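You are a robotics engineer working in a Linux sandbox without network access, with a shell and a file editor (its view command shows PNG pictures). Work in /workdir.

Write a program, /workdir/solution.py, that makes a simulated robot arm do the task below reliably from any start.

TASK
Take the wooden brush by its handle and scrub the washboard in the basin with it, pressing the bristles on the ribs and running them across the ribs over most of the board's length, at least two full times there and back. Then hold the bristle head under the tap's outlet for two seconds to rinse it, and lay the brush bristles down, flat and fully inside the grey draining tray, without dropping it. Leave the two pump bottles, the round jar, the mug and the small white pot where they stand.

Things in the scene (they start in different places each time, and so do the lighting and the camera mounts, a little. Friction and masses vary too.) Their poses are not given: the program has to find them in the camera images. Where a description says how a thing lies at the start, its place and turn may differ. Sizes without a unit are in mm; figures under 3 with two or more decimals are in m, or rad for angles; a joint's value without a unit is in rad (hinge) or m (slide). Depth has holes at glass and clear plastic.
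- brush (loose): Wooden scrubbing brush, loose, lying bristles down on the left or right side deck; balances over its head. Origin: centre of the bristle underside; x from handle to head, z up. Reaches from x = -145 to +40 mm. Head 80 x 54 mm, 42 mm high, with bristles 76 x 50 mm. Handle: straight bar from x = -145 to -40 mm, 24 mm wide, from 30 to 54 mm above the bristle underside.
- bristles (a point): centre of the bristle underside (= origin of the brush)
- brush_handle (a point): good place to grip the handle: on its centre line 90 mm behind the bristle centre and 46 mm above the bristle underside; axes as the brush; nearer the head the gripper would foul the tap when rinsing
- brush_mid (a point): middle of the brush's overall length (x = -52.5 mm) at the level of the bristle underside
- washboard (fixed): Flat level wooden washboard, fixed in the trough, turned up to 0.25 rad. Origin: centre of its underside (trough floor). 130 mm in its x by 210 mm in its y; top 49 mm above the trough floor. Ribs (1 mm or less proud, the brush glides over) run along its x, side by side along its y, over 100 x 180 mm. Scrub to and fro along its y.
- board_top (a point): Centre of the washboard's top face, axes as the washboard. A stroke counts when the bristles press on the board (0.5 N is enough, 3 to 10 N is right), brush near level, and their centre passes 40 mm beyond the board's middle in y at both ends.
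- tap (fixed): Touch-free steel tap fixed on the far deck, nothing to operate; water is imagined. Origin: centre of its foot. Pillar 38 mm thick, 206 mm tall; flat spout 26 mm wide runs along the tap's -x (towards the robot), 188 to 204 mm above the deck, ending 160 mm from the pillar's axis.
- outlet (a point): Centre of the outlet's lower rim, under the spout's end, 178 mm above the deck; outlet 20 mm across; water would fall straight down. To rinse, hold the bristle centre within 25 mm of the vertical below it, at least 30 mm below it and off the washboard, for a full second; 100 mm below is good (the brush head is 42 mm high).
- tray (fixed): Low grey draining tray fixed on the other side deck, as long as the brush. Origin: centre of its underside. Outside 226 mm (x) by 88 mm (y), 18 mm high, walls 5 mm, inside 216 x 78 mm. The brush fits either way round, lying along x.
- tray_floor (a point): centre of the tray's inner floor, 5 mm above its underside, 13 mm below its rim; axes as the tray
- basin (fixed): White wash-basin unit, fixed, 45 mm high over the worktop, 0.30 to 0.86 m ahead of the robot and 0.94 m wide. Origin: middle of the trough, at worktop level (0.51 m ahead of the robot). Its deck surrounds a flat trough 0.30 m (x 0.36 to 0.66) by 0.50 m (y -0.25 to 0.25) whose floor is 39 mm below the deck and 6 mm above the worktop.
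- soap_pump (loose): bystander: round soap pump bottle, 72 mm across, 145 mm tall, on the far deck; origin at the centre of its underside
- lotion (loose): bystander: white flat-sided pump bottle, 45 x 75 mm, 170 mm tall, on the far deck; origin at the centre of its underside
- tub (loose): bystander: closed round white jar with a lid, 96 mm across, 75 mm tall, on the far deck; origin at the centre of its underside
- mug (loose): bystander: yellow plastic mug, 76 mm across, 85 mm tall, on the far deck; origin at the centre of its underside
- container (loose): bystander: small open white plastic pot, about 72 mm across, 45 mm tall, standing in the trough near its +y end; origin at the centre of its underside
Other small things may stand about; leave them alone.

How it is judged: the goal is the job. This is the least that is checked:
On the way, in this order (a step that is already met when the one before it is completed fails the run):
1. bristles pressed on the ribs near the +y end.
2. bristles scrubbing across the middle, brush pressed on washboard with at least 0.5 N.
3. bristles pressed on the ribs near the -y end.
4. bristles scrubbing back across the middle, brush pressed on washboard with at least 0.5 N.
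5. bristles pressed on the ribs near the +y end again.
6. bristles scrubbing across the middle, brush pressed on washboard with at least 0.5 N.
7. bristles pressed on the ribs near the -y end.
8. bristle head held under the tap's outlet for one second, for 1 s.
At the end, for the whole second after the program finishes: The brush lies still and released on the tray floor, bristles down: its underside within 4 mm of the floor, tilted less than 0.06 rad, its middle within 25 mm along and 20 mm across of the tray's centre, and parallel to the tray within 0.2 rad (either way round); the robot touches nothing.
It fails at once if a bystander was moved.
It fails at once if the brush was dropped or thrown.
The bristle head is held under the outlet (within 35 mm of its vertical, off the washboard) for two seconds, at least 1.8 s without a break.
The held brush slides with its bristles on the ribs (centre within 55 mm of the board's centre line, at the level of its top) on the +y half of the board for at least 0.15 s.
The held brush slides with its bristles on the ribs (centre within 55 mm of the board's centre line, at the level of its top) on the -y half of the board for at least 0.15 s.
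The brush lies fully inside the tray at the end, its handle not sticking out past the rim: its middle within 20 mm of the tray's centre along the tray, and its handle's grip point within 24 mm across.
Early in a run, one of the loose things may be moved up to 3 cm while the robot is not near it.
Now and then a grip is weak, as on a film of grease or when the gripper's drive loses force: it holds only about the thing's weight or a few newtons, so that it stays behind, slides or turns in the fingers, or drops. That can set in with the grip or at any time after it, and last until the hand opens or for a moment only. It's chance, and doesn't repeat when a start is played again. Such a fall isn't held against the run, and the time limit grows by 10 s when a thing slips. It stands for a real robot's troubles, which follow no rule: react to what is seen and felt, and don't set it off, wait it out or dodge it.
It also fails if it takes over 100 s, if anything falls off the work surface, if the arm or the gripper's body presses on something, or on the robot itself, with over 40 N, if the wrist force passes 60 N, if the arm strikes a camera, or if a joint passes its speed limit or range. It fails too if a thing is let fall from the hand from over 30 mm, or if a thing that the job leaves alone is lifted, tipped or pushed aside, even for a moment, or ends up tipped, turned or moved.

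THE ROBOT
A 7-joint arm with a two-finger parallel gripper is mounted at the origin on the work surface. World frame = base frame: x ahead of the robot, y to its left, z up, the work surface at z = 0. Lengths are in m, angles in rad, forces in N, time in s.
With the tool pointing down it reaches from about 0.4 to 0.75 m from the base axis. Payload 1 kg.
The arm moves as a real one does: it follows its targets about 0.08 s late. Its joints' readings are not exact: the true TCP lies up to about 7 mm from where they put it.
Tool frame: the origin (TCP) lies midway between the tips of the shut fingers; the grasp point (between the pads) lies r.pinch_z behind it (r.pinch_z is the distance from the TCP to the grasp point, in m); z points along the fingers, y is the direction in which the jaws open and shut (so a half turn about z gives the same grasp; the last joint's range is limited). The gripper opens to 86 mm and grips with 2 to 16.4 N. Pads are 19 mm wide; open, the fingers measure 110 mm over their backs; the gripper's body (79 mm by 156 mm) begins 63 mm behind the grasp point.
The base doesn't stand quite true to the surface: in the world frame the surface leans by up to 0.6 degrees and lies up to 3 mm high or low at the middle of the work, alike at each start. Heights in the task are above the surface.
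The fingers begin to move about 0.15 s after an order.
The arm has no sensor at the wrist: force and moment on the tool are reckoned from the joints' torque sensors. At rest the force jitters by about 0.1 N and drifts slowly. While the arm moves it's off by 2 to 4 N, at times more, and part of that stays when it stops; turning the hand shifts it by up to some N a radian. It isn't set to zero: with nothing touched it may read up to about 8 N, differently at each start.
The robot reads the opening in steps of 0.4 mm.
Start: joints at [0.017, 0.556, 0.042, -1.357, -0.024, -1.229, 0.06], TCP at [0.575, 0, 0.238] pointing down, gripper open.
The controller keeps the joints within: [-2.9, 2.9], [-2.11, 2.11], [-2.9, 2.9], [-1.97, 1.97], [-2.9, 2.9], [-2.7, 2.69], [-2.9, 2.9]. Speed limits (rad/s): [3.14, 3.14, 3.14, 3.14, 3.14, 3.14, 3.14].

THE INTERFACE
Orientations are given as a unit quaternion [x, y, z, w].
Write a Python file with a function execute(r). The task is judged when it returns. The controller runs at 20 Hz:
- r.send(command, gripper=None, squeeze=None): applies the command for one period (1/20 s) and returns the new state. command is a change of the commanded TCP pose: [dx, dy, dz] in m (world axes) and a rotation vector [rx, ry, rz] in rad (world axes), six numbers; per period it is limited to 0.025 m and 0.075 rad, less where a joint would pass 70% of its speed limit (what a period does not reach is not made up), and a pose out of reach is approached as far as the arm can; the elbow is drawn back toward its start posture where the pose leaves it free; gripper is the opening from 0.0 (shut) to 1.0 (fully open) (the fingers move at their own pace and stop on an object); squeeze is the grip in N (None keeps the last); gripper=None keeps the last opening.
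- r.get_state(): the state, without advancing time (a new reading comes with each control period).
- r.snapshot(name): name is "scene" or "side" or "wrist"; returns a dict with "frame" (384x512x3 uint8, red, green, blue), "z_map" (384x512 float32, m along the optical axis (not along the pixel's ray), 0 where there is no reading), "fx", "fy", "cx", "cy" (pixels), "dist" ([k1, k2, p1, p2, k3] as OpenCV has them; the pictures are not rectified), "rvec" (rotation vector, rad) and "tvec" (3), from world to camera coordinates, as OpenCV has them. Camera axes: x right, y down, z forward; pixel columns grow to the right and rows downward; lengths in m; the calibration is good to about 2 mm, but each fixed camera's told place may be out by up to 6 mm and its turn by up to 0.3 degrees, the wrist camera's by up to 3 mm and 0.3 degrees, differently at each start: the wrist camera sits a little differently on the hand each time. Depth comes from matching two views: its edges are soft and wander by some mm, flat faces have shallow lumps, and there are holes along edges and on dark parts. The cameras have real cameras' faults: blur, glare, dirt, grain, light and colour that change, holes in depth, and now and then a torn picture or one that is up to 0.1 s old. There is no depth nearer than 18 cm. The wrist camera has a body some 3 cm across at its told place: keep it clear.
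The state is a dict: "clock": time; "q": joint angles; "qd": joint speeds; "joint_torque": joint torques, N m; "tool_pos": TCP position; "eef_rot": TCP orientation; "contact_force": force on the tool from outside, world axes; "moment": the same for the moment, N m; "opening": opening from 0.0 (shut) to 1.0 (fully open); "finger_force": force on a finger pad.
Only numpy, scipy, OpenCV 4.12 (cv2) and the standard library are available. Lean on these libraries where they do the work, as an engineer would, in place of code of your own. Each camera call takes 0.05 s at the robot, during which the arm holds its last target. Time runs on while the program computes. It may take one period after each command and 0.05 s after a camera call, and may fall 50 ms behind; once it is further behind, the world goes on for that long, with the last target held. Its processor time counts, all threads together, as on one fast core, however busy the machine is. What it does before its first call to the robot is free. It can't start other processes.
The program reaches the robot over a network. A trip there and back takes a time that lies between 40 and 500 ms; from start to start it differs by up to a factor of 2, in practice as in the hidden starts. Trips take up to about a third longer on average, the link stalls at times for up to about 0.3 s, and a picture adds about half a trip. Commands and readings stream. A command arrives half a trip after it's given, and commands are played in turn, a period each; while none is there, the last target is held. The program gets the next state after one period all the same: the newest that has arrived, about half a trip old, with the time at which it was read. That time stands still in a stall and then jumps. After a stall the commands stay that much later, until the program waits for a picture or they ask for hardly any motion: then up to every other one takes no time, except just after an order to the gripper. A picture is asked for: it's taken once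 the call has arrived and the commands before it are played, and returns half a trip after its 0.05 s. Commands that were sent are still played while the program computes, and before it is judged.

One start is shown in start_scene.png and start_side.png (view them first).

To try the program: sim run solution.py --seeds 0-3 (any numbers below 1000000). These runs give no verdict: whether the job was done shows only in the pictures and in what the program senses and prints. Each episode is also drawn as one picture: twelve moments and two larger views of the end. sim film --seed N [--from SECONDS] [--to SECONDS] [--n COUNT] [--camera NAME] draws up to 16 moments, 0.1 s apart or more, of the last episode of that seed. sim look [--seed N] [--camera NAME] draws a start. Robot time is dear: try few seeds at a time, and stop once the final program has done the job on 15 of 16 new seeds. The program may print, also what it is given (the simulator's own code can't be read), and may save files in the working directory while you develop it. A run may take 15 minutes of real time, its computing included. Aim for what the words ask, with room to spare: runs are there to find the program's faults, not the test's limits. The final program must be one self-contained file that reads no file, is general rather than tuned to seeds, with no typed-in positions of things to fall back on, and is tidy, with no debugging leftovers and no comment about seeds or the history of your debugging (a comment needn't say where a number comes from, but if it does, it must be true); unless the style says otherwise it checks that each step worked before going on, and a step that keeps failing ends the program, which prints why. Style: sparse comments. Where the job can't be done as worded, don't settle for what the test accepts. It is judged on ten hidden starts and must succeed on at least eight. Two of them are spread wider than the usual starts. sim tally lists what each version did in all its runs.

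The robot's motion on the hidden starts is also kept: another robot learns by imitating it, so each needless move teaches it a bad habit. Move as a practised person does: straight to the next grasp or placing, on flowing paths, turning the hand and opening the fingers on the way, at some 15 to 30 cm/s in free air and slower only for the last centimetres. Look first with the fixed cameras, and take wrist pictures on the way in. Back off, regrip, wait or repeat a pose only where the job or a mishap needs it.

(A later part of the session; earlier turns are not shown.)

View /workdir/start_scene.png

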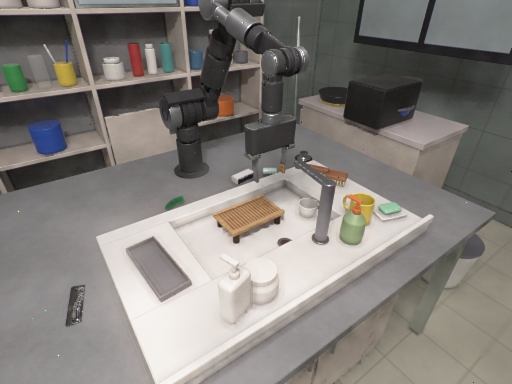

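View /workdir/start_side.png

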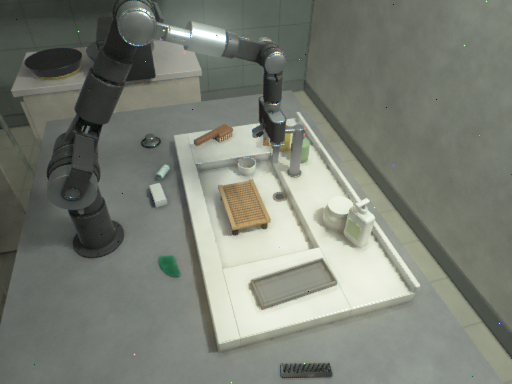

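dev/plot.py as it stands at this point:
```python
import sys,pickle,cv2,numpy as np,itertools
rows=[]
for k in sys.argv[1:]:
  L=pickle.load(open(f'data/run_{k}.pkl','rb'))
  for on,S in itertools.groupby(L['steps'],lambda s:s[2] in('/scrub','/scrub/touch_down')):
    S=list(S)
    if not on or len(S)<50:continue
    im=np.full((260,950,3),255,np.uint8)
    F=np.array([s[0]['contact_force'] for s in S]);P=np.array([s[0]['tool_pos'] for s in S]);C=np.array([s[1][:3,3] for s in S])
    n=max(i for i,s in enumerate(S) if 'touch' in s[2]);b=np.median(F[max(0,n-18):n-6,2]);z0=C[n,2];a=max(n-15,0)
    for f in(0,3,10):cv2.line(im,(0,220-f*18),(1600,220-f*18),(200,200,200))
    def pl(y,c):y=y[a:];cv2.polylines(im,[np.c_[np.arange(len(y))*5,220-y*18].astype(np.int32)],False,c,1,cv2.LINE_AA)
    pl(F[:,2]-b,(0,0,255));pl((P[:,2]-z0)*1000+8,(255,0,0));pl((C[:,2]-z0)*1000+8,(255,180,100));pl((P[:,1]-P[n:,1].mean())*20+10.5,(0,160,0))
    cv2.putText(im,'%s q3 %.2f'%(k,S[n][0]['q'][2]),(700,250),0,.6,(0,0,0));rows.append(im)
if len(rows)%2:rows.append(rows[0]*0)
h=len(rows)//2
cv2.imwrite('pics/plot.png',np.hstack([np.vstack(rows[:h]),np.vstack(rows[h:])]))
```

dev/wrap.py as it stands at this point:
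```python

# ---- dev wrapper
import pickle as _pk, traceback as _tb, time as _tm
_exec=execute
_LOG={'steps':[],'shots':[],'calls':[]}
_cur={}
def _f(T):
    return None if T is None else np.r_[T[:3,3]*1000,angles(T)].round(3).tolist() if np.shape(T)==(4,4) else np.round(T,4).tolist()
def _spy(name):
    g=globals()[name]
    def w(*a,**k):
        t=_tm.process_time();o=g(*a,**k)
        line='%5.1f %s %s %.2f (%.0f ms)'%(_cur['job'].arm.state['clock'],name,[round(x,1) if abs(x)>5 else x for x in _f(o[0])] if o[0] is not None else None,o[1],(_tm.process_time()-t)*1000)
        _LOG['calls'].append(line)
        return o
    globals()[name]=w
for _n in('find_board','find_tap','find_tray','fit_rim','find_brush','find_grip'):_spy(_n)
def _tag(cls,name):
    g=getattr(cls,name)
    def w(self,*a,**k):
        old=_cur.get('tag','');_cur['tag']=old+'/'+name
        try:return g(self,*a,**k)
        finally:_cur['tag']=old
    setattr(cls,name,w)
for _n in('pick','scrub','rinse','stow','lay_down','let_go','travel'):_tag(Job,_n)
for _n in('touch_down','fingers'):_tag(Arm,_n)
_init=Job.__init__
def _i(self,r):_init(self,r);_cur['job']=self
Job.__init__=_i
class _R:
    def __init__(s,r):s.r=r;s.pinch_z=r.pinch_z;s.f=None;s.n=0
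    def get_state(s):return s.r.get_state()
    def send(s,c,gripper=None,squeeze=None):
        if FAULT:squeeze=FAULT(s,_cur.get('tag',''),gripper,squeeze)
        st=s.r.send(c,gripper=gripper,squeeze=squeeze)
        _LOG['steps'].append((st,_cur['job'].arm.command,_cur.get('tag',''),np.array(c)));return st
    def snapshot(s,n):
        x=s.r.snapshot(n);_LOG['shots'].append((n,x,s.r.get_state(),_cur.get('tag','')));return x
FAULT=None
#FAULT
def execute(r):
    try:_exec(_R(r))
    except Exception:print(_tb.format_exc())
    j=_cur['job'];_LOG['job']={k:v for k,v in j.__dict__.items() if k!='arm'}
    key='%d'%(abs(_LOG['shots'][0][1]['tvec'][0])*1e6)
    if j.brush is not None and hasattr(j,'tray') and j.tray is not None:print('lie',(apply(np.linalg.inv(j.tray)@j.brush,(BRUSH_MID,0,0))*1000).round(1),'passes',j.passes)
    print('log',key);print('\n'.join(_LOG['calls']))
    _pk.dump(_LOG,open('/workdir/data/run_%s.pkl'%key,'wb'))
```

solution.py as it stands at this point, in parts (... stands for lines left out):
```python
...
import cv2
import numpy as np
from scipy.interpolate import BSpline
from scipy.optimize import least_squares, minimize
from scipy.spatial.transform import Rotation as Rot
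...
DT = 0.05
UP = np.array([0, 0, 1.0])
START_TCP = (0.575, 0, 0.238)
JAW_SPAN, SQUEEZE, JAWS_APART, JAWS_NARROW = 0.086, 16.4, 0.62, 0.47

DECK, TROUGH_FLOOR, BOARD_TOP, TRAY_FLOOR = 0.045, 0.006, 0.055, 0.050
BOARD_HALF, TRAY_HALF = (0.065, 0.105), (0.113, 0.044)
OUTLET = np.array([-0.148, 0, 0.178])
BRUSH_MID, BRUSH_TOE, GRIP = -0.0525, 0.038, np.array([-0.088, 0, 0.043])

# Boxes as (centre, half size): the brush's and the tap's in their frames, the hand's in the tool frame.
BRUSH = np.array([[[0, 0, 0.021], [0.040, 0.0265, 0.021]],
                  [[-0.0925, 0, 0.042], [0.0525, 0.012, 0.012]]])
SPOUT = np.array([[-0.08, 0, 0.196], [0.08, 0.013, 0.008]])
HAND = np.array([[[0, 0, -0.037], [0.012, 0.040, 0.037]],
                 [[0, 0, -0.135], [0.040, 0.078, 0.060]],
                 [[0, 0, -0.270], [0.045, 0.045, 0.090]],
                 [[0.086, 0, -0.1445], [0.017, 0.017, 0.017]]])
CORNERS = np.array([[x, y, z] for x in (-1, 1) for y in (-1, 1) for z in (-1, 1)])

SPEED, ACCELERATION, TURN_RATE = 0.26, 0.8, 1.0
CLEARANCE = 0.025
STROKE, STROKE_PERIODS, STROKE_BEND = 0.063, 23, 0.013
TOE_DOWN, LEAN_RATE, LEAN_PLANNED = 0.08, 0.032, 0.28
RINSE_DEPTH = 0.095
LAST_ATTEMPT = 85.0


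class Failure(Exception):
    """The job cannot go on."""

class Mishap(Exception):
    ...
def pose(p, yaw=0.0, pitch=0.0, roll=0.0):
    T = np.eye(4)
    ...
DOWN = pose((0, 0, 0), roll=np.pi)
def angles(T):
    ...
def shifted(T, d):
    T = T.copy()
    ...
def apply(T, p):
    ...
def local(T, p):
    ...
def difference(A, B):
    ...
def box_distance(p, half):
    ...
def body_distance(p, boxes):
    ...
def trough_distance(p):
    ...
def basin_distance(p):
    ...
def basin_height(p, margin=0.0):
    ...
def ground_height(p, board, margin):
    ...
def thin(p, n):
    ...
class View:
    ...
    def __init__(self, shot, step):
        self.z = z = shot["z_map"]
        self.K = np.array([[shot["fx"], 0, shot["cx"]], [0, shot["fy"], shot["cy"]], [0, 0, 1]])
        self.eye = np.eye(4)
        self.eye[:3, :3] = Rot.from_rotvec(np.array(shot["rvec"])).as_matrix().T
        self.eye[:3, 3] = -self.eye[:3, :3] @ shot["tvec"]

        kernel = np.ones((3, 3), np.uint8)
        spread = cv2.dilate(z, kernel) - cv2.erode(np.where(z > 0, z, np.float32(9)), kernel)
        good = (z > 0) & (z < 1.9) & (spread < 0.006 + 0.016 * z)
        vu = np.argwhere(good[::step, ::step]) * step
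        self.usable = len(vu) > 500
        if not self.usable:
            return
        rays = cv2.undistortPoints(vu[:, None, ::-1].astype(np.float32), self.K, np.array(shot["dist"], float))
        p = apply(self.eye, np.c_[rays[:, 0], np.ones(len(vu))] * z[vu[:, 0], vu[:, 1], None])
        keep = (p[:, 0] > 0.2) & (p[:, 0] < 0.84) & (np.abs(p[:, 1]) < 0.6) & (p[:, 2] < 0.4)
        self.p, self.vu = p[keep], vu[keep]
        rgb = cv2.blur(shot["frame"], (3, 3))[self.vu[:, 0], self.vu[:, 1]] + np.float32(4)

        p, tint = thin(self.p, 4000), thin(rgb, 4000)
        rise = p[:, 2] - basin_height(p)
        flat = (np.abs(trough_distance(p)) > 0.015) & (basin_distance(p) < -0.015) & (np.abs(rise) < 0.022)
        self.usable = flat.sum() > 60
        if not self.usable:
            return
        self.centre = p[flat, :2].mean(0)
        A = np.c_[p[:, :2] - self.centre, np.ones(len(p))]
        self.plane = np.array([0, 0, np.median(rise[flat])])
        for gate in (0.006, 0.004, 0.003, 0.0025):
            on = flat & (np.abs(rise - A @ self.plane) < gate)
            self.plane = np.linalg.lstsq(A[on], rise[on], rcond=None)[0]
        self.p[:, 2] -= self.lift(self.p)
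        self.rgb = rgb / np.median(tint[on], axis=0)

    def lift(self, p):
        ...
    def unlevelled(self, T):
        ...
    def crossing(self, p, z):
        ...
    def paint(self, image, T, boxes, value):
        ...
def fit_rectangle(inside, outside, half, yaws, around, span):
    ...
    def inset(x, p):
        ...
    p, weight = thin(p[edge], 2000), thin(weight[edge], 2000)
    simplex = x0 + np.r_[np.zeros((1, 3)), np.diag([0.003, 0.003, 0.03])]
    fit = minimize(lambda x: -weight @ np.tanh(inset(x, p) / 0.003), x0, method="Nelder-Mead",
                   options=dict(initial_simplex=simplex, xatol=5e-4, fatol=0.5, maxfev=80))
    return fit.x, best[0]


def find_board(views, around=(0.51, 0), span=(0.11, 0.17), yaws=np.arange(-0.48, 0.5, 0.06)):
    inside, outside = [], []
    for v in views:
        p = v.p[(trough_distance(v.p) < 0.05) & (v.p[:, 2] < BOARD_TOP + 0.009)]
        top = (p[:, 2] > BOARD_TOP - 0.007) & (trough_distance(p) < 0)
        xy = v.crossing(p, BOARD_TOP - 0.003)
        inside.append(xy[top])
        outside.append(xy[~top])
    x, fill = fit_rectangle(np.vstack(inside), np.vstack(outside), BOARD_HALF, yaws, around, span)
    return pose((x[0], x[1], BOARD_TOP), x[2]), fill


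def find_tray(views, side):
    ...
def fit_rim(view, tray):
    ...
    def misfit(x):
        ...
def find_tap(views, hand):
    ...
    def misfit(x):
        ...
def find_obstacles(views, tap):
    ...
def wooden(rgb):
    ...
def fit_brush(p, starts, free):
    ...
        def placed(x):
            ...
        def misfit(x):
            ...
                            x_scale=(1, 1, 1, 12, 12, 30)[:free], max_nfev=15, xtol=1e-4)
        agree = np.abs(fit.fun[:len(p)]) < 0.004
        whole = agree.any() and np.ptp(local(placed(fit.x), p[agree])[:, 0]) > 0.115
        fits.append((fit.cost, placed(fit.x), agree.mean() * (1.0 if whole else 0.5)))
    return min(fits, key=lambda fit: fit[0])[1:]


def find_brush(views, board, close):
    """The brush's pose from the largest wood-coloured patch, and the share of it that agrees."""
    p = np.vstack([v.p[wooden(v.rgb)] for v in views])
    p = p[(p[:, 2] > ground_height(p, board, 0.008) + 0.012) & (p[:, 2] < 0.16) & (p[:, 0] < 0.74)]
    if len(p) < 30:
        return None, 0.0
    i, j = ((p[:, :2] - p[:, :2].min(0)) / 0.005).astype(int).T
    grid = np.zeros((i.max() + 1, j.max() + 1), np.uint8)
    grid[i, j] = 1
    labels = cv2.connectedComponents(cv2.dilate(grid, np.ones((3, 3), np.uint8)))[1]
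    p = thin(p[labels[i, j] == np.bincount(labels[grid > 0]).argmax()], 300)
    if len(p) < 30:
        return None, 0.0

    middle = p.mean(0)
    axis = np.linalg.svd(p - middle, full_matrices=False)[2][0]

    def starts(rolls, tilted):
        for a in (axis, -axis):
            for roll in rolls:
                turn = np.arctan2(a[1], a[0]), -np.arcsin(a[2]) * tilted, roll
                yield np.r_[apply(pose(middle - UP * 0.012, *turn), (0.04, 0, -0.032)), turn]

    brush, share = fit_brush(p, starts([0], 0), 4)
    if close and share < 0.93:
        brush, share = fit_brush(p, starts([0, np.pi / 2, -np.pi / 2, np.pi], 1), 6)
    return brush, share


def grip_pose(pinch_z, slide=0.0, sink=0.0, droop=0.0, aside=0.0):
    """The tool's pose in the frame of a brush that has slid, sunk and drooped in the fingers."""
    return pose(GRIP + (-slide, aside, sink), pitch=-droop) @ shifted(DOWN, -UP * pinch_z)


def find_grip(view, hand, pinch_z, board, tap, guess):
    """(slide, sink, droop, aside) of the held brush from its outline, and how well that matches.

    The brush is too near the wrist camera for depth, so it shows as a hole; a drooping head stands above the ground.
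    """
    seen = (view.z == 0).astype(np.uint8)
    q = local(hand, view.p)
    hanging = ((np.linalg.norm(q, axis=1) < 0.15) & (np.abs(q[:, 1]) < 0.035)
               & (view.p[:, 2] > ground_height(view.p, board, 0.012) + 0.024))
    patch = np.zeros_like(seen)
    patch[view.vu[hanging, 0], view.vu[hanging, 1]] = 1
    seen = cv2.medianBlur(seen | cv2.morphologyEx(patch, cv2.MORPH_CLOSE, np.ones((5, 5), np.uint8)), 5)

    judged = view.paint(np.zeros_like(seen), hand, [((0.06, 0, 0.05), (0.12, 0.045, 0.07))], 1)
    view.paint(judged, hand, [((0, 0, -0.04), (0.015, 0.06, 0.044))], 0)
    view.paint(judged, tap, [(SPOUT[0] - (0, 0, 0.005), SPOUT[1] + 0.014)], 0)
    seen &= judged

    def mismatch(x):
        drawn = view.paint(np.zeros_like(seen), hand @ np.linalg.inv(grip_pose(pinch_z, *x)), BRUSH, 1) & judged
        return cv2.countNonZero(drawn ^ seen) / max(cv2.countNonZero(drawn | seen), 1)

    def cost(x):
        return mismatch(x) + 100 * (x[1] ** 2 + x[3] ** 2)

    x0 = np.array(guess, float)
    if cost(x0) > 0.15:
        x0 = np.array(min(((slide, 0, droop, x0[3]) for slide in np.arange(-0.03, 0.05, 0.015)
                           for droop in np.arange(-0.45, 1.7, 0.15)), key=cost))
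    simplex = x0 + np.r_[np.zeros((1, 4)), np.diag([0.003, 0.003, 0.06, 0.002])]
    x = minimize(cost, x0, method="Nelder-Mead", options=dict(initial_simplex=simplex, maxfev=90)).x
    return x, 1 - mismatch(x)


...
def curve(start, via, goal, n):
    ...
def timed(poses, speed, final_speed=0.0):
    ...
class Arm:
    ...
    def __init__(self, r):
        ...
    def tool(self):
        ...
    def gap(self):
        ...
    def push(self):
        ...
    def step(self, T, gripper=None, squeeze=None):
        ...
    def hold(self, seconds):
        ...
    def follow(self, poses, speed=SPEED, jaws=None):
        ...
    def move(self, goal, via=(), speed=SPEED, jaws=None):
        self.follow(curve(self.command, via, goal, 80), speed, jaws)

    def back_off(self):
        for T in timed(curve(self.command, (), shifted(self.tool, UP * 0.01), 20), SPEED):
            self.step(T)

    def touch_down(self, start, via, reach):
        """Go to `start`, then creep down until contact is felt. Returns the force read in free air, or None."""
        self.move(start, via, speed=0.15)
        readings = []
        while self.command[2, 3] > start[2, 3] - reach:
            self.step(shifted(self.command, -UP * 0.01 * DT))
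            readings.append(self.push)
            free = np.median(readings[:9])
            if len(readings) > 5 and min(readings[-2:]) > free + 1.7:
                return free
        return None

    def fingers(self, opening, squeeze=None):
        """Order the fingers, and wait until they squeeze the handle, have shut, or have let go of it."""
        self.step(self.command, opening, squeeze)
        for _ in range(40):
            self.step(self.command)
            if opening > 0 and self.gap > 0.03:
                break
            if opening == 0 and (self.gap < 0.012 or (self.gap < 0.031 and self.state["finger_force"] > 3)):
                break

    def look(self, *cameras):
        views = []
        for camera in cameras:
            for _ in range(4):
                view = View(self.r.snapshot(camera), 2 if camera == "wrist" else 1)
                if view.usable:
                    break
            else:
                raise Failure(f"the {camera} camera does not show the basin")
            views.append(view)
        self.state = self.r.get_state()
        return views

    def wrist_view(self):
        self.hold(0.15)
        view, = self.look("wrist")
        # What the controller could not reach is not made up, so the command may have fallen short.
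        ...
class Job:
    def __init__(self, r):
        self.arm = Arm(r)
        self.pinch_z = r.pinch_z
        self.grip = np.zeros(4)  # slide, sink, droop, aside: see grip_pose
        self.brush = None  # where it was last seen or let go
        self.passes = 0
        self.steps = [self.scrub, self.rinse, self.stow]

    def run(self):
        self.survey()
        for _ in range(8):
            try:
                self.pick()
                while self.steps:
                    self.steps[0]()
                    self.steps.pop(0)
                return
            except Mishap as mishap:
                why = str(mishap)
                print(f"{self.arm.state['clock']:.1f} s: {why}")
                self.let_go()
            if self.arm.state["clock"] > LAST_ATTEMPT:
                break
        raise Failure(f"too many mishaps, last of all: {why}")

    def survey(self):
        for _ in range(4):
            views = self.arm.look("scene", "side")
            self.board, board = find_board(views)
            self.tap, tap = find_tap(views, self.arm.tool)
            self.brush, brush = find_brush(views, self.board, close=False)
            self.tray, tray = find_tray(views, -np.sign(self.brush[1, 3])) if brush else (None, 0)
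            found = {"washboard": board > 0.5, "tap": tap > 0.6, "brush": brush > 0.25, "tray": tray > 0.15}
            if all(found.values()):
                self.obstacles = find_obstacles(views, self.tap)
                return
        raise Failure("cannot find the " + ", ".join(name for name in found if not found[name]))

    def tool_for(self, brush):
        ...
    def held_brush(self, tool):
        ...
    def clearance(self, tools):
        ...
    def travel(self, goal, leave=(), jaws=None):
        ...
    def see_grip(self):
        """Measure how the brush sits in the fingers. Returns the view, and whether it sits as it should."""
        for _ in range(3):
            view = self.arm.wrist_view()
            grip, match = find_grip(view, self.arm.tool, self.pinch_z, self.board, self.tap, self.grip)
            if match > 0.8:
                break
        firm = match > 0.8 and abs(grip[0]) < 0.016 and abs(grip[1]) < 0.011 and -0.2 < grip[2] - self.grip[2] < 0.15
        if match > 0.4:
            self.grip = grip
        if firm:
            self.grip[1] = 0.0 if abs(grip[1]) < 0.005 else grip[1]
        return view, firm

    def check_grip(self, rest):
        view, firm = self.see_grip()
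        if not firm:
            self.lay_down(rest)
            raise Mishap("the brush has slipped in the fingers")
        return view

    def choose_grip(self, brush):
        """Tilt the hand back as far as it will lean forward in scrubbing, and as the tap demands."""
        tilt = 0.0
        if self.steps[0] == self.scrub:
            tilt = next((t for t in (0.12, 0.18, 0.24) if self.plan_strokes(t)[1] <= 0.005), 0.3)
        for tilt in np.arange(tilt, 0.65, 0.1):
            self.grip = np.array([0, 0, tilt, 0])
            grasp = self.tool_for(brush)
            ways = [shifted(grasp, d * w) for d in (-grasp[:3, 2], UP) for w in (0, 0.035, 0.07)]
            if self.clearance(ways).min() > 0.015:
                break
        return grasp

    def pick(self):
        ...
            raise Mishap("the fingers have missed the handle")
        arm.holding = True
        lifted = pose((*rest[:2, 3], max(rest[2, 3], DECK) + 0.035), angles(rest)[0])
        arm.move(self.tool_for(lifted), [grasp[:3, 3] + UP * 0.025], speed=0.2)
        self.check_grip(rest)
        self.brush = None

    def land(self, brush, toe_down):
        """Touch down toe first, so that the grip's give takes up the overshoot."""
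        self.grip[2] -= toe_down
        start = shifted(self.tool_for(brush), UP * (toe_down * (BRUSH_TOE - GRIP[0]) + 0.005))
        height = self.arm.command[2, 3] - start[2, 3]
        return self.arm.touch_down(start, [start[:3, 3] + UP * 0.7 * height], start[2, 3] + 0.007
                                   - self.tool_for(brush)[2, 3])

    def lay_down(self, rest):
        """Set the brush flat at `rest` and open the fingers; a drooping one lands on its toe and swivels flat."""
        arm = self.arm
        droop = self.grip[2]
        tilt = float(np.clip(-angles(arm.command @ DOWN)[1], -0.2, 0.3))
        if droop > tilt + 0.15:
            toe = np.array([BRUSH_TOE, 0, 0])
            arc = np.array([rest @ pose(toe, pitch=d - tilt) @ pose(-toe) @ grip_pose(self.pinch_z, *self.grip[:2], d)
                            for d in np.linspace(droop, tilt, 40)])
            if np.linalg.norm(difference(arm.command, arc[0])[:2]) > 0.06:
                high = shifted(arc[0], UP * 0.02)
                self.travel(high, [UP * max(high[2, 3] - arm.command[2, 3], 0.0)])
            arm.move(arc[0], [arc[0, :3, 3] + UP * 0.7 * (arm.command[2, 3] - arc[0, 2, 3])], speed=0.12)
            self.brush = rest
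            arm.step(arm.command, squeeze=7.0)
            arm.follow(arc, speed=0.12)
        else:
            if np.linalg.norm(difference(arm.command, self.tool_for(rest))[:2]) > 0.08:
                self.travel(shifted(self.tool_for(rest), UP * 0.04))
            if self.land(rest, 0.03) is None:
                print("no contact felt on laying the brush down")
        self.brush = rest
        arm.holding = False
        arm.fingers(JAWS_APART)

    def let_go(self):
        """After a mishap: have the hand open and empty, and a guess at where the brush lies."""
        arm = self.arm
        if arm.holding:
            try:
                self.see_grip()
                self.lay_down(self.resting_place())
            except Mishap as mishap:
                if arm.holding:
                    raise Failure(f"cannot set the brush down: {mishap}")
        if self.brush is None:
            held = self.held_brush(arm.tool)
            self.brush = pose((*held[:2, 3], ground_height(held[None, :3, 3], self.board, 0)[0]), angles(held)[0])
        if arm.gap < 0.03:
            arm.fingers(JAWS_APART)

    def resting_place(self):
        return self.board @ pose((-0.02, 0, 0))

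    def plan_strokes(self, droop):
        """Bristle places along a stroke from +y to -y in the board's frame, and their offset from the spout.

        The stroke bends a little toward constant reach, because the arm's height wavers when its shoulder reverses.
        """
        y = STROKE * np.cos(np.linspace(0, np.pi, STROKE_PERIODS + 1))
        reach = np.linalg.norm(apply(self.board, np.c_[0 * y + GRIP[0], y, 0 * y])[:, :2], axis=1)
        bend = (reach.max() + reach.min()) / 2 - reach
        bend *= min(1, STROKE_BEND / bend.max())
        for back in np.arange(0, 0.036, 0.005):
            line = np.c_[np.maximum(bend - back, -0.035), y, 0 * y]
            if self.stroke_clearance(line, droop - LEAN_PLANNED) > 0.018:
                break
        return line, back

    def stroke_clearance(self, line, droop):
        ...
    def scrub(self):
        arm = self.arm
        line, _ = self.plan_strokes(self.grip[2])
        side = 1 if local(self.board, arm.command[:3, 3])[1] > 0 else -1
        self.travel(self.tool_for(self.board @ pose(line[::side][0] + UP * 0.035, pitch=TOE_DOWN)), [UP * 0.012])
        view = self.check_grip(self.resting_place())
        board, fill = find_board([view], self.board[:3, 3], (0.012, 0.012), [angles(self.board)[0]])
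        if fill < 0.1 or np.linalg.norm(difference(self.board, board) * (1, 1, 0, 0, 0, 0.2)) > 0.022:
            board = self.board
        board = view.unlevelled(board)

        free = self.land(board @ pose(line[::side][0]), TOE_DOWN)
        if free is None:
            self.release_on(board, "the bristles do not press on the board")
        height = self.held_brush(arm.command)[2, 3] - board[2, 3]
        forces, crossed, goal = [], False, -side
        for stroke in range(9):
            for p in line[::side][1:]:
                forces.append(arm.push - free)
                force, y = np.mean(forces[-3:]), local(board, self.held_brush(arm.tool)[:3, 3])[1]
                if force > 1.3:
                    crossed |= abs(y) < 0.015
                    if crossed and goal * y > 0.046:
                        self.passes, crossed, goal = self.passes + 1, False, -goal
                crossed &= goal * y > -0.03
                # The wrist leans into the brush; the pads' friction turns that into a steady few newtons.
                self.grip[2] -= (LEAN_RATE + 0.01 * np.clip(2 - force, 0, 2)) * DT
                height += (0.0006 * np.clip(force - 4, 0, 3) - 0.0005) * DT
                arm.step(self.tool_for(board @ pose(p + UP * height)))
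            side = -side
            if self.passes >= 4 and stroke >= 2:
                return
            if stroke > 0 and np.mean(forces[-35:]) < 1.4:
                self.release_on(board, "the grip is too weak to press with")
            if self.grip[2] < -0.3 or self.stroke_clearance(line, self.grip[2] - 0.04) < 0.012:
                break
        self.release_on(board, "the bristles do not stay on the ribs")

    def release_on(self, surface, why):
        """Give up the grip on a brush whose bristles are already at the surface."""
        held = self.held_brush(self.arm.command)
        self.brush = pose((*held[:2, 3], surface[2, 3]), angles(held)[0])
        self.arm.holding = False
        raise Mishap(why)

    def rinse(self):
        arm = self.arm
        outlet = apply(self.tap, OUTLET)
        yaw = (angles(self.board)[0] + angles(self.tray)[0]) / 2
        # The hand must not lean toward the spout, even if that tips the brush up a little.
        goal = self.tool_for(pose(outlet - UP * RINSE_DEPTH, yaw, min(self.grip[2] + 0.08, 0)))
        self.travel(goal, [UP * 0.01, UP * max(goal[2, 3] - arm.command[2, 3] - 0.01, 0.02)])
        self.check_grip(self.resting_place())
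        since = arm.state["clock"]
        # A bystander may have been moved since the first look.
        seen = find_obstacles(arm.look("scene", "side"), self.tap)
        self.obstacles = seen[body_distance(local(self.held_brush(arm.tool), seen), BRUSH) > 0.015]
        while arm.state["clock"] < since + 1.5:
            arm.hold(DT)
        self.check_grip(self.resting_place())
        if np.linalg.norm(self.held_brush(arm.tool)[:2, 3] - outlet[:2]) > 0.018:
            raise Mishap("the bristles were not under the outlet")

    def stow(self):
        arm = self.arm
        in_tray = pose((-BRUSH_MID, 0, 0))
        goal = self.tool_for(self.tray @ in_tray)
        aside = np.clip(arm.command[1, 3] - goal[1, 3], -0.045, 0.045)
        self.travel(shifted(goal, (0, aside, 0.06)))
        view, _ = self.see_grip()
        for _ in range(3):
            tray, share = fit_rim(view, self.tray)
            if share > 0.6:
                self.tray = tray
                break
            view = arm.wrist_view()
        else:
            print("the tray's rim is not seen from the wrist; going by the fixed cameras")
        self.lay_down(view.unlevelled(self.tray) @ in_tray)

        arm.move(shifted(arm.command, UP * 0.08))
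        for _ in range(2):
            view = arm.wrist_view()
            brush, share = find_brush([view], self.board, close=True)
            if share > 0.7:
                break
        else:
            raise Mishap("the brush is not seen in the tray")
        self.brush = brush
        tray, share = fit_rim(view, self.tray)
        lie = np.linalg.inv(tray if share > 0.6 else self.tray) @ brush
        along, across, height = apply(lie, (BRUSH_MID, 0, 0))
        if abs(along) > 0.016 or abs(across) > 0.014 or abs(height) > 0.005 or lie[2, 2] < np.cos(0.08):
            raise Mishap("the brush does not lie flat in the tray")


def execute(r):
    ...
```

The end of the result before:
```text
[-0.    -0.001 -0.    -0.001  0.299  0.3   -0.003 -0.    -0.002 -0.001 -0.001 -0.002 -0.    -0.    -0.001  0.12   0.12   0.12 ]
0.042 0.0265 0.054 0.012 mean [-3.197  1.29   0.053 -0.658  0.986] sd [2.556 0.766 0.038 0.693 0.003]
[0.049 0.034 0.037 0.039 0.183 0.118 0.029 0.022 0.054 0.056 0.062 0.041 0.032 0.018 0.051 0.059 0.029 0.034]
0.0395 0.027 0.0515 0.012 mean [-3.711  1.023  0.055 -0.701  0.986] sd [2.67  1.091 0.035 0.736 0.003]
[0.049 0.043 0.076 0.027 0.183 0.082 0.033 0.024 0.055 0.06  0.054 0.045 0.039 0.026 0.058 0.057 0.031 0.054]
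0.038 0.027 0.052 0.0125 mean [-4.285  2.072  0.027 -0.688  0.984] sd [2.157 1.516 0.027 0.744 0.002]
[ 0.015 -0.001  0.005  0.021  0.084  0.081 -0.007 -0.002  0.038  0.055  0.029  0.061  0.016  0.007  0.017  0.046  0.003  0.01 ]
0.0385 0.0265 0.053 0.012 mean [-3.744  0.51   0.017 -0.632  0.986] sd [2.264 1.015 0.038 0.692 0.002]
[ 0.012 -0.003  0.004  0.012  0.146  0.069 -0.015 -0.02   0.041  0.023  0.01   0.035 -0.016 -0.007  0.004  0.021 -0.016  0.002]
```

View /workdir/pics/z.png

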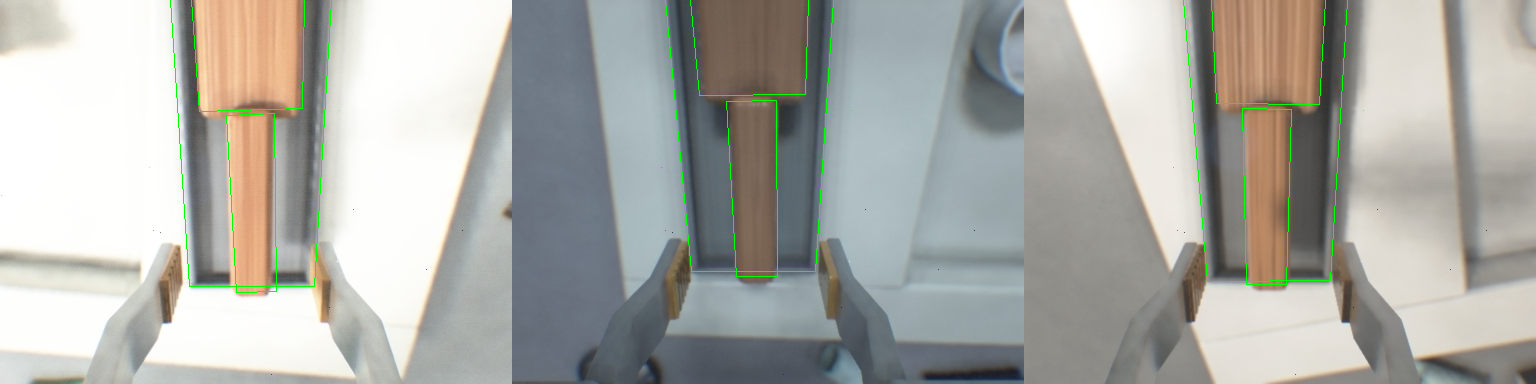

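```bash
cd /workdir; python3 - <<'E'
s=open('solution.py').read()
def rep(a,b):
    global s
    assert s.count(a)==1,(a,s.count(a))
    s=s.replace(a,b)
def between(a,b,new):
    global s
    i=s.index(a);j=s.index(b,i);s=s[:i]+new+s[j:]
between("BRUSH = np.array","SPOUT =",'''BRUSH = np.array([[[0, 0, 0.021], [0.040, 0.027, 0.021]],
                  [[-0.090, 0, 0.042], [0.055, 0.012, 0.012]]])
BRUSH_OUTLINE = np.array([[[0, 0, 0.027], [0.040, 0.0265, 0.0115]],  # trimmed for the rounded edges
                          [[-0.0925, 0, 0.0415], [0.0525, 0.012, 0.0115]]])
''')
rep("TOE_DOWN, LEAN_RATE, LEAN_PLANNED = 0.08, 0.032, 0.28\nRINSE_DEPTH = 0.095","TOE_DOWN, LEAN_RATE, LEAN_PLANNED = 0.08, 0.03, 0.3\nRINSE_DEPTH = 0.075")
rep("        self.z = z = shot[\"z_map\"]\n","        z = shot[\"z_map\"]\n        self.holes = (z == 0) & (shot[\"frame\"].min(2) < 200)  # other than those made by glare\n")
rep("seen = (view.z == 0).astype(np.uint8)","seen = view.holes.astype(np.uint8)")
rep('''        drawn = view.paint(np.zeros_like(seen), hand @ np.linalg.inv(grip_pose(pinch_z, *x)), BRUSH, 1) & judged
''','''        brush = hand @ np.linalg.inv(grip_pose(pinch_z, *x))
        drawn = view.paint(np.zeros_like(seen), brush, BRUSH_OUTLINE, 1) & judged
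''')
rep('''def grip_pose(''','''def find_held_head(views, held):
    """The centre of the bristles if the head is seen about where the pose `held` puts it, else None."""
    p = np.vstack([v.p[wooden(v.rgb) & (v.p[:, 2] > BOARD_TOP + 0.02)] for v in views])
    p = thin(p[body_distance(local(held, p), BRUSH) < 0.03], 300)
    if (local(held, p)[:, 0] > -0.025).sum() < 15:
        return None
    brush, _ = fit_brush(p, [np.r_[held[:3, 3], angles(held)]], 5)
    return brush[:3, 3]


def grip_pose(''')
between("    def touch_down(","    def fingers(",'''    def touch_down(self, flat, first, last):
        """Creep down from `first` to `last` above the pose `flat` until contact is felt.

        Returns the force read in free air, or None.
        """
        start = shifted(flat, UP * first)
        self.move(start, [start[:3, 3] + UP * 0.7 * (self.command[2, 3] - start[2, 3])], speed=0.15)
        readings = []
        while (height := self.command[2, 3] - flat[2, 3]) > last:
            self.step(shifted(self.command, -UP * DT * (0.014 if height > 0.005 else 0.005)))
            readings.append(self.push)
            free = np.median(readings[:9])
            if len(readings) > 5 and min(readings[-2:]) > free + 1.5:
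                return free
        return None

''')
rep('''        self.passes = 0
''','''        self.passes, self.bound_for = 0, 0  # pressed passes over the board, and the end the next one leads to
''')
rep('''                self.obstacles = find_obstacles(views, self.tap)
                return''','''                self.obstacles = find_obstacles(views, self.tap)
                self.brush_side = np.sign(self.brush[1, 3])
                return''')
between("        firm = match > 0.8","    def choose_grip",'''        slide, sink, droop, _ = grip
        firm = match > 0.6 and abs(slide) < 0.016 and abs(sink) < 0.011 and -0.2 < droop - self.grip[2] < 0.16
        if match > 0.5:
            self.grip = grip
        if firm and abs(sink) < 0.005:
            self.grip[1] = 0.0
        return view, firm

    def check_grip(self, rest=None):
        view, firm = self.see_grip()
        if not firm:
            self.lay_down(self.resting_place() if rest is None else rest)
            raise Mishap("the brush has slipped in the fingers")
        return view

''')
rep("for t in (0.12, 0.18, 0.24) if","for t in (0.16, 0.22) if");rep("<= 0.005), 0.3)","<= 0.01), 0.28)")
between("    def land(","    def lay_down(",'''    def land(self, brush, toe_down):
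        """Touch down toe first, so that the grip's give takes up the overshoot."""
        self.grip[2] -= toe_down
        return self.arm.touch_down(self.tool_for(brush), toe_down * (BRUSH_TOE - GRIP[0]) + 0.006, -0.008)

''')
rep('''            arm.move(arc[0], [arc[0, :3, 3] + UP * 0.7 * (arm.command[2, 3] - arc[0, 2, 3])], speed=0.12)
            self.brush = rest
            arm.step(arm.command, squeeze=7.0)
            arm.follow(arc, speed=0.12)''','''            near = shifted(arc[0], UP * 0.01)
            arm.move(near, [near[:3, 3] + UP * 0.7 * (arm.command[2, 3] - near[2, 3])], speed=0.15)
            self.brush = rest
            arm.step(arm.command, squeeze=8.0)
            arm.follow(np.r_[curve(near, (), arc[0], 6)[:-1], arc], speed=0.1)''')
rep("self.land(rest, 0.03)","self.land(rest, 0.025)")
rep('''            try:
                self.see_grip()
''','''            try:
                # The spout would hide the brush from the wrist camera.
                behind = local(self.tap, self.held_brush(arm.command)[:3, 3]) - OUTLET
                if abs(behind[1]) < 0.06 and behind[0] > -0.07:
                    arm.move(shifted(arm.command, -self.tap[:3, 0] * (behind[0] + 0.07)))
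                self.see_grip()
''')
between("    def resting_place(","    def plan_strokes(",'''    def resting_place(self):
        """The board, or for a dangling brush, which needs more room, the deck it came from."""
        if self.grip[2] > 0.8:
            return pose((0.54, 0.355 * self.brush_side, DECK))
        return self.board @ pose((-0.01, 0, 0))

''')
rep('''        side = 1 if local(self.board, arm.command[:3, 3])[1] > 0 else -1
''','''        self.bound_for = self.bound_for or -int(self.brush_side)
        side = -self.bound_for
''')
rep('''        view = self.check_grip(self.resting_place())
        board,''','''        view = self.check_grip()
        board,''')
between("        forces, crossed, goal =","    def release_on(",'''        forces, crossed, planned = [], False, 6 - self.passes
        for stroke in range(1, 11):
            for p in line[::side][1:]:
                forces.append(arm.push - free)
                force = np.mean(forces[-3:])
                ahead = self.bound_for * local(board, self.held_brush(arm.tool)[:3, 3])[1]
                crossed = (crossed and ahead > -0.03) or (force > 1.2 and abs(ahead) < 0.015)
                if crossed and force > 1.2 and ahead > 0.046:
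                    self.passes, self.bound_for, crossed = self.passes + 1, -self.bound_for, False
                # The wrist leans into the brush; the pads' friction turns that into a steady few newtons.
                self.grip[2] -= (LEAN_RATE + 0.012 * np.clip(2 - force, 0, 2)) * DT
                height += (0.0008 * np.clip(force - 4.5, 0, 3) - 0.00025) * DT
                arm.step(self.tool_for(board @ pose(p + UP * height)))
            side = -side
            spent = self.grip[2] < -0.3 or self.stroke_clearance(line, self.grip[2] - 0.04) < 0.012
            if self.passes >= 4 and (stroke >= planned or spent):
                return
            if stroke > 1 and np.mean(forces[-35:]) < 1.3:
                self.release_on(board, "the grip is too weak to press with")
            if spent:
                break
        self.release_on(board, "the bristles do not stay on the ribs")

''')
between("        self.check_grip(self.resting_place())\n        since","    def stow(",'''        for _ in range(40):
            if np.linalg.norm(self.held_brush(arm.tool)[:2, 3] - outlet[:2]) < 0.01:
                break
            arm.hold(DT)
        else:
            raise Mishap("the bristles have not reached the outlet")
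        since = arm.state["clock"]
        while arm.state["clock"] < since + 1.3:
            arm.hold(DT)
        for _ in range(2):
            views = arm.look("scene", "side")
            held = self.held_brush(arm.tool)
            head = find_held_head(views, held)
            if head is not None and np.linalg.norm(head - held[:3, 3]) < 0.025:
                break
        else:
            raise Mishap("the brush head is not seen under the outlet")
        # A bystander may have been moved since the first look.
        seen = find_obstacles(views, self.tap)
        self.obstacles = seen[body_distance(local(held, seen), BRUSH) > 0.015]
        while arm.state["clock"] < since + 2.1:
            arm.hold(DT)

''')
rep("(0, aside, 0.06)))","(0, aside, 0.085)))")
rep('''    def run(self):
        self.survey()
        for _ in range(8):
            try:
''','''    def run(self):
        self.survey()
        for _ in range(8):
            try:
                if self.passes >= 4 and self.steps[0] == self.scrub:
                    self.steps.pop(0)
''')
open('solution.py','w').write(s)
E
cat > dev/wrap.py <<'E'

# ---- dev wrapper
import pickle as _pk, traceback as _tb, time as _tm
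_exec=execute
_cur={};_buf=[]
def _put(*a):
    _buf.append(a)
    if 'f' in _cur and (len(_buf)>5 or a[0]!='steps'):
        for b in _buf:_pk.dump(b,_cur['f'])
        _cur['f'].flush();_buf.clear()
def _f(T):
    return None if T is None else np.r_[T[:3,3]*1000,angles(T)].round(3).tolist() if np.shape(T)==(4,4) else np.round(T,4).tolist()
def _spy(name):
    g=globals()[name]
    def w(*a,**k):
        t=_tm.process_time();r=o=g(*a,**k)
        if name=='find_held_head':o=(None if o is None else (o-a[1][:3,3])*1000,0)
        _put('calls','%5.1f %s %s %.2f (%.0f ms)'%(_cur['job'].arm.state['clock'],name,[round(x,1) if abs(x)>5 else x for x in _f(o[0])] if o[0] is not None else None,o[1],(_tm.process_time()-t)*1000))
        return r
    globals()[name]=w
for _n in('find_board','find_tap','find_tray','fit_rim','find_brush','find_grip','find_held_head'):_spy(_n)
def _tag(cls,name):
    g=getattr(cls,name)
    def w(self,*a,**k):
        old=_cur.get('tag','');_cur['tag']=old+'/'+name
        try:
            o=g(self,*a,**k)
            if name=='touch_down':_put('calls','%5.1f touch felt %.1f cmd %.1f free %s'%(self.state['clock'],(self.tool[2,3]-a[0][2,3])*1e3,(self.command[2,3]-a[0][2,3])*1e3,o))
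            if name=='scrub':_put('calls','      passes %d grip %s'%(self.passes,self.grip.round(3)))
            return o
        finally:
            _cur['tag']=old
            if cls is Job:_put('job',{k:v for k,v in self.__dict__.items() if k not in('arm','steps')})
    setattr(cls,name,w)
for _n in('pick','scrub','rinse','stow','lay_down','let_go','travel'):_tag(Job,_n)
for _n in('touch_down','fingers'):_tag(Arm,_n)
_init=Job.__init__
def _i(self,r):_init(self,r);_cur['job']=self
Job.__init__=_i
class _R:
    def __init__(s,r):s.r=r;s.pinch_z=r.pinch_z;s.f=None;s.n=0
    def get_state(s):return s.r.get_state()
    def send(s,c,gripper=None,squeeze=None):
        if FAULT:gripper,squeeze=FAULT(s,_cur.get('tag',''),gripper,squeeze)
        st=s.r.send(c,gripper=gripper,squeeze=squeeze)
        _put('steps',(st,_cur['job'].arm.command,_cur.get('tag',''),np.array(c)));return st
    def snapshot(s,n):
        x=s.r.snapshot(n)
        if 'f' not in _cur:
            key='%d'%(abs(x['tvec'][0])*1e6);print('log',key);_cur['f']=open('/workdir/data/log_%s.pkl'%key,'wb')
        _put('shots',(n,x,s.r.get_state(),_cur.get('tag','')));return x
FAULT=globals().get('FAULT')
def execute(r):
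    try:_exec(_R(r))
    except Exception:print(_tb.format_exc())
    j=_cur['job']
    if j.brush is not None and getattr(j,'tray',None) is not None:print('lie',(apply(np.linalg.inv(j.tray)@j.brush,(BRUSH_MID,0,0))*1000).round(1),'passes',j.passes)
    _put('calls','end')
E
cat > dev/conv.py <<'E'
import sys,pickle,re
out=sys.stdin.read()
for line in out.splitlines():
    m=re.match(r'\s+log (\d+)',line)
    if not re.search('drawn|printed:',line):print(line.replace("peaks (forces smoothed over 0.04 s; joint_speed as a share of its limit): ",''))
    if m:
        L={'steps':[],'shots':[],'calls':[],'job':[]};f=open('data/log_%s.pkl'%m[1],'rb')
        try:
            while 1:k,v=pickle.load(f);L[k].append(v)
        except Exception:pass
        L['job']=L['job'][-1] if L['job'] else None;pickle.dump(L,open('data/run_%s.pkl'%m[1],'wb'))
        if len(sys.argv)<2:print('\n'.join('      '+c for c in L['calls']))
open('/tmp/keys','w').write(' '.join(re.findall(r'log (\d+)',out)));print(re.findall(r'film_\d+',out)[:1])
E
cat > dev/go.sh <<'E'
cd /workdir; cat solution.py $FAULT dev/wrap.py > dev/w.py; sim run dev/w.py --seeds $1 | python3 dev/conv.py $2; python3 dev/plot.py $(cat /tmp/keys)
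E
bash dev/go.sh 0,2,11,13
```

View /workdir/pics/plot.png

```text
seed 0: ran (28.91 s, 0.43 s of it while the program computed)
  {'wrist_N': 3.86, 'joint_speed': 0.68}
    log 302070
        0.7 find_board [562.3, -36.5, 55.0, 0.173, 0.0, 0.0] 0.97 (22 ms)
        0.7 find_tap [751.7, 9.1, 45.0, 0.161, 0.0, 0.0] 1.00 (12 ms)
        0.7 find_brush [570.2, 372.3, 43.6, -0.007, 0.0, 0.0] 0.81 (28 ms)
        0.7 find_tray [502.2, -321.6, 50.0, 0.109, 0.0, 0.0] 0.92 (36 ms)
        3.7 find_brush [565.8, 372.4, 44.8, -0.028, 0.0, 0.0] 1.00 (32 ms)
        6.6 find_grip [0.0045, 0.0047, 0.3316, -0.0003] 0.98 (27 ms)
        9.1 find_grip [0.0067, 0.0014, 0.384, -0.0002] 0.98 (26 ms)
        9.1 find_board [556.6, -29.8, 55.0, 0.185, 0.0, 0.0] 0.68 (24 ms)
       10.7 touch felt 10.0 cmd 4.1 free -3.214051468030738
            passes 5 grip [ 0.007  0.     0.077 -0.   ]
       21.2 find_held_head [1.6986, -5.1, 1.583] 0.00 (10 ms)
       23.2 find_grip [0.0046, 0.0043, 0.067, -0.0005] 0.99 (38 ms)
       23.2 fit_rim [499.7, -310.6, 50.0, 0.116, 0.0, 0.0] 1.00 (16 ms)
       25.1 touch felt 7.1 cmd 2.0 free -4.181181969553459
       27.4 find_brush [552.8, -305.8, 49.9, 0.078, 0.0, 0.0] 1.00 (31 ms)
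       27.4 fit_rim [500.2, -311.5, 50.0, 0.118, 0.0, 0.0] 1.00 (12 ms)
      end
    done
    lie [ 0.9  0.5 -0.1] passes 5
seed 2: ran (42.86 s, 0.44 s of it while the program computed)
  {'wrist_N': 5.68, 'joint_speed': 0.29}
    log 333505
        0.8 find_board [539.8, -97.1, 55.0, 0.158, 0.0, 0.0] 0.96 (33 ms)
        0.8 find_tap [745.7, 39.4, 45.0, 0.132, 0.0, 0.0] 0.95 (12 ms)
        0.8 find_brush [502.8, -389.8, 45.1, -0.159, 0.0, 0.0] 0.94 (36 ms)
        0.8 find_tray [524.0, 369.1, 50.0, -0.237, 0.0, 0.0] 0.41 (24 ms)
        4.0 find_brush [519.3, -377.3, 44.8, -0.181, 0.0, 0.0] 1.00 (22 ms)
        6.9 find_grip [-0.0004, -0.0002, 0.1788, 0.0012] 0.96 (24 ms)
        8.8 find_grip [-0.0007, -0.002, 0.1881, 0.0017] 0.96 (20 ms)
        8.8 find_board [530.7, -91.2, 55.0, 0.171, 0.0, 0.0] 0.38 (20 ms)
       11.2 touch felt 3.0 cmd 0.4 free -2.6596936511774074
       21.5 find_brush [536.1, -25.5, 54.9, 0.171, 0.0, 0.0] 1.00 (17 ms)
       24.2 find_grip [-0.0011, 0.0006, 0.1658, -0.0009] 0.99 (37 ms)
       25.5 find_grip [-0.0, 0.0017, 0.1311, -0.0023] 0.99 (35 ms)
       25.5 find_board [529.0, -94.8, 55.0, 0.161, 0.0, 0.0] 0.60 (28 ms)
       26.9 touch felt 12.3 cmd 6.3 free -4.02800499672603
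            passes 5 grip [-0.     0.    -0.06  -0.002]
       34.5 find_held_head [-0.3344, -2.3326, -1.8392] 0.00 (6 ms)
       36.9 find_grip [0.0002, 0.0014, -0.0207, 0.0] 0.99 (38 ms)
       36.9 fit_rim [517.6, 367.6, 50.0, -0.232, 0.0, 0.0] 1.00 (16 ms)
       39.1 touch felt 4.4 cmd 0.7 free -3.6938345516802906
       41.4 find_brush [569.8, 357.0, 49.6, -0.233, 0.0, 0.0] 1.00 (31 ms)
       41.4 fit_rim [517.7, 368.5, 50.0, -0.233, 0.0, 0.0] 1.00 (12 ms)
      end
    19.2 s: the grip is too weak to press with
    done
    lie [ 0.8  1.7 -0.4] passes 5
seed 11: ran (35.79 s, 0.07 s of it while the program computed)
  {'wrist_N': 3.11, 'joint_speed': 0.32}
    log 334593
        0.6 find_board [497.8, -93.7, 55.0, 0.205, 0.0, 0.0] 0.97 (24 ms)
        0.6 find_tap [705.6, 19.5, 45.0, 0.033, 0.0, 0.0] 0.82 (8 ms)
        0.6 find_brush [479.5, 405.7, 42.5, 0.373, 0.0, 0.0] 0.72 (20 ms)
        0.6 find_tray [536.8, -325.0, 50.0, -0.071, 0.0, 0.0] 0.94 (40 ms)
        3.5 find_brush [474.9, 406.4, 44.7, 0.305, 0.0, 0.0] 1.00 (19 ms)
        6.2 find_grip [-0.0005, 0.0016, 0.1711, -0.0003] 0.98 (24 ms)
        8.9 find_grip [-0.0008, 0.0007, 0.149, 0.0002] 0.99 (27 ms)
        8.9 find_board [489.6, -88.0, 55.0, 0.195, 0.0, 0.0] 0.60 (24 ms)
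       10.1 touch felt 11.7 cmd 7.0 free -1.4574950724871427
       15.4 find_brush [488.5, -152.3, 53.9, 0.178, 0.0, 0.0] 1.00 (27 ms)
       17.8 find_grip [-0.0002, 0.0014, 0.1758, -0.0009] 0.99 (24 ms)
       19.3 find_grip [0.0001, 0.0013, 0.1604, -0.0004] 0.99 (21 ms)
       19.3 find_board [489.9, -87.8, 55.0, 0.194, 0.0, 0.0] 0.61 (28 ms)
       20.7 touch felt 10.3 cmd 5.6 free -3.2136017700530903
            passes 5 grip [ 0.     0.    -0.058 -0.   ]
       28.8 find_held_head [4.2462, -6.7, 0.5655] 0.00 (11 ms)
       31.0 find_grip [0.0006, 0.002, -0.0603, -0.0007] 0.99 (36 ms)
       31.0 fit_rim [532.2, -319.0, 50.0, -0.072, 0.0, 0.0] 1.00 (12 ms)
       32.6 touch felt 5.3 cmd 3.2 free -2.52093205186985
       34.4 find_brush [584.5, -326.1, 49.6, -0.08, 0.0, 0.0] 1.00 (24 ms)
       34.4 fit_rim [532.6, -320.2, 50.0, -0.072, 0.0, 0.0] 1.00 (12 ms)
      end
    13.6 s: the grip is too weak to press with
    done
    lie [ 0.1 -2.9 -0.4] passes 5
seed 13: ran (28.64 s, 0.17 s of it while the program computed)
  {'wrist_N': 5.4, 'joint_speed': 0.22}
    log 319549
        0.6 find_board [552.5, -30.7, 55.0, -0.116, 0.0, 0.0] 0.97 (34 ms)
        0.6 find_tap [754.6, -3.586, 45.0, 0.02, 0.0, 0.0] 0.99 (12 ms)
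        0.6 find_brush [636.8, 328.1, 44.3, 0.01, 0.0, 0.0] 0.85 (40 ms)
        0.6 find_tray [577.7, -336.8, 50.0, 0.217, 0.0, 0.0] 0.95 (48 ms)
        3.5 find_brush [627.8, 304.1, 44.6, 0.046, 0.0, 0.0] 1.00 (32 ms)
        6.2 find_grip [-0.002, 0.0008, 0.2578, -0.0001] 0.98 (22 ms)
        8.4 find_grip [-0.0015, 0.0014, 0.2494, 0.0001] 0.99 (33 ms)
        8.4 find_board [547.9, -25.6, 55.0, -0.118, 0.0, 0.0] 0.50 (32 ms)
        9.9 touch felt 9.4 cmd 4.6 free -2.3014095808260016
            passes 5 grip [-0.001  0.    -0.051  0.   ]
       20.2 find_held_head [-0.1049, -3.1611, -1.7055] 0.00 (9 ms)
       22.6 find_grip [0.0007, 0.0006, -0.0117, -0.0008] 0.99 (32 ms)
       22.6 fit_rim [580.3, -326.9, 50.0, 0.215, 0.0, 0.0] 1.00 (16 ms)
       25.2 touch felt 1.6 cmd -1.8 free -1.3712926467044746
       27.2 find_brush [631.2, -315.9, 49.7, 0.25, 0.0, 0.0] 1.00 (17 ms)
       27.2 fit_rim [580.7, -328.1, 50.0, 0.213, 0.0, 0.0] 1.00 (8 ms)
      end
    done
    lie [-0.3 -2.  -0.3] passes 5
4 run
['film_44']
```

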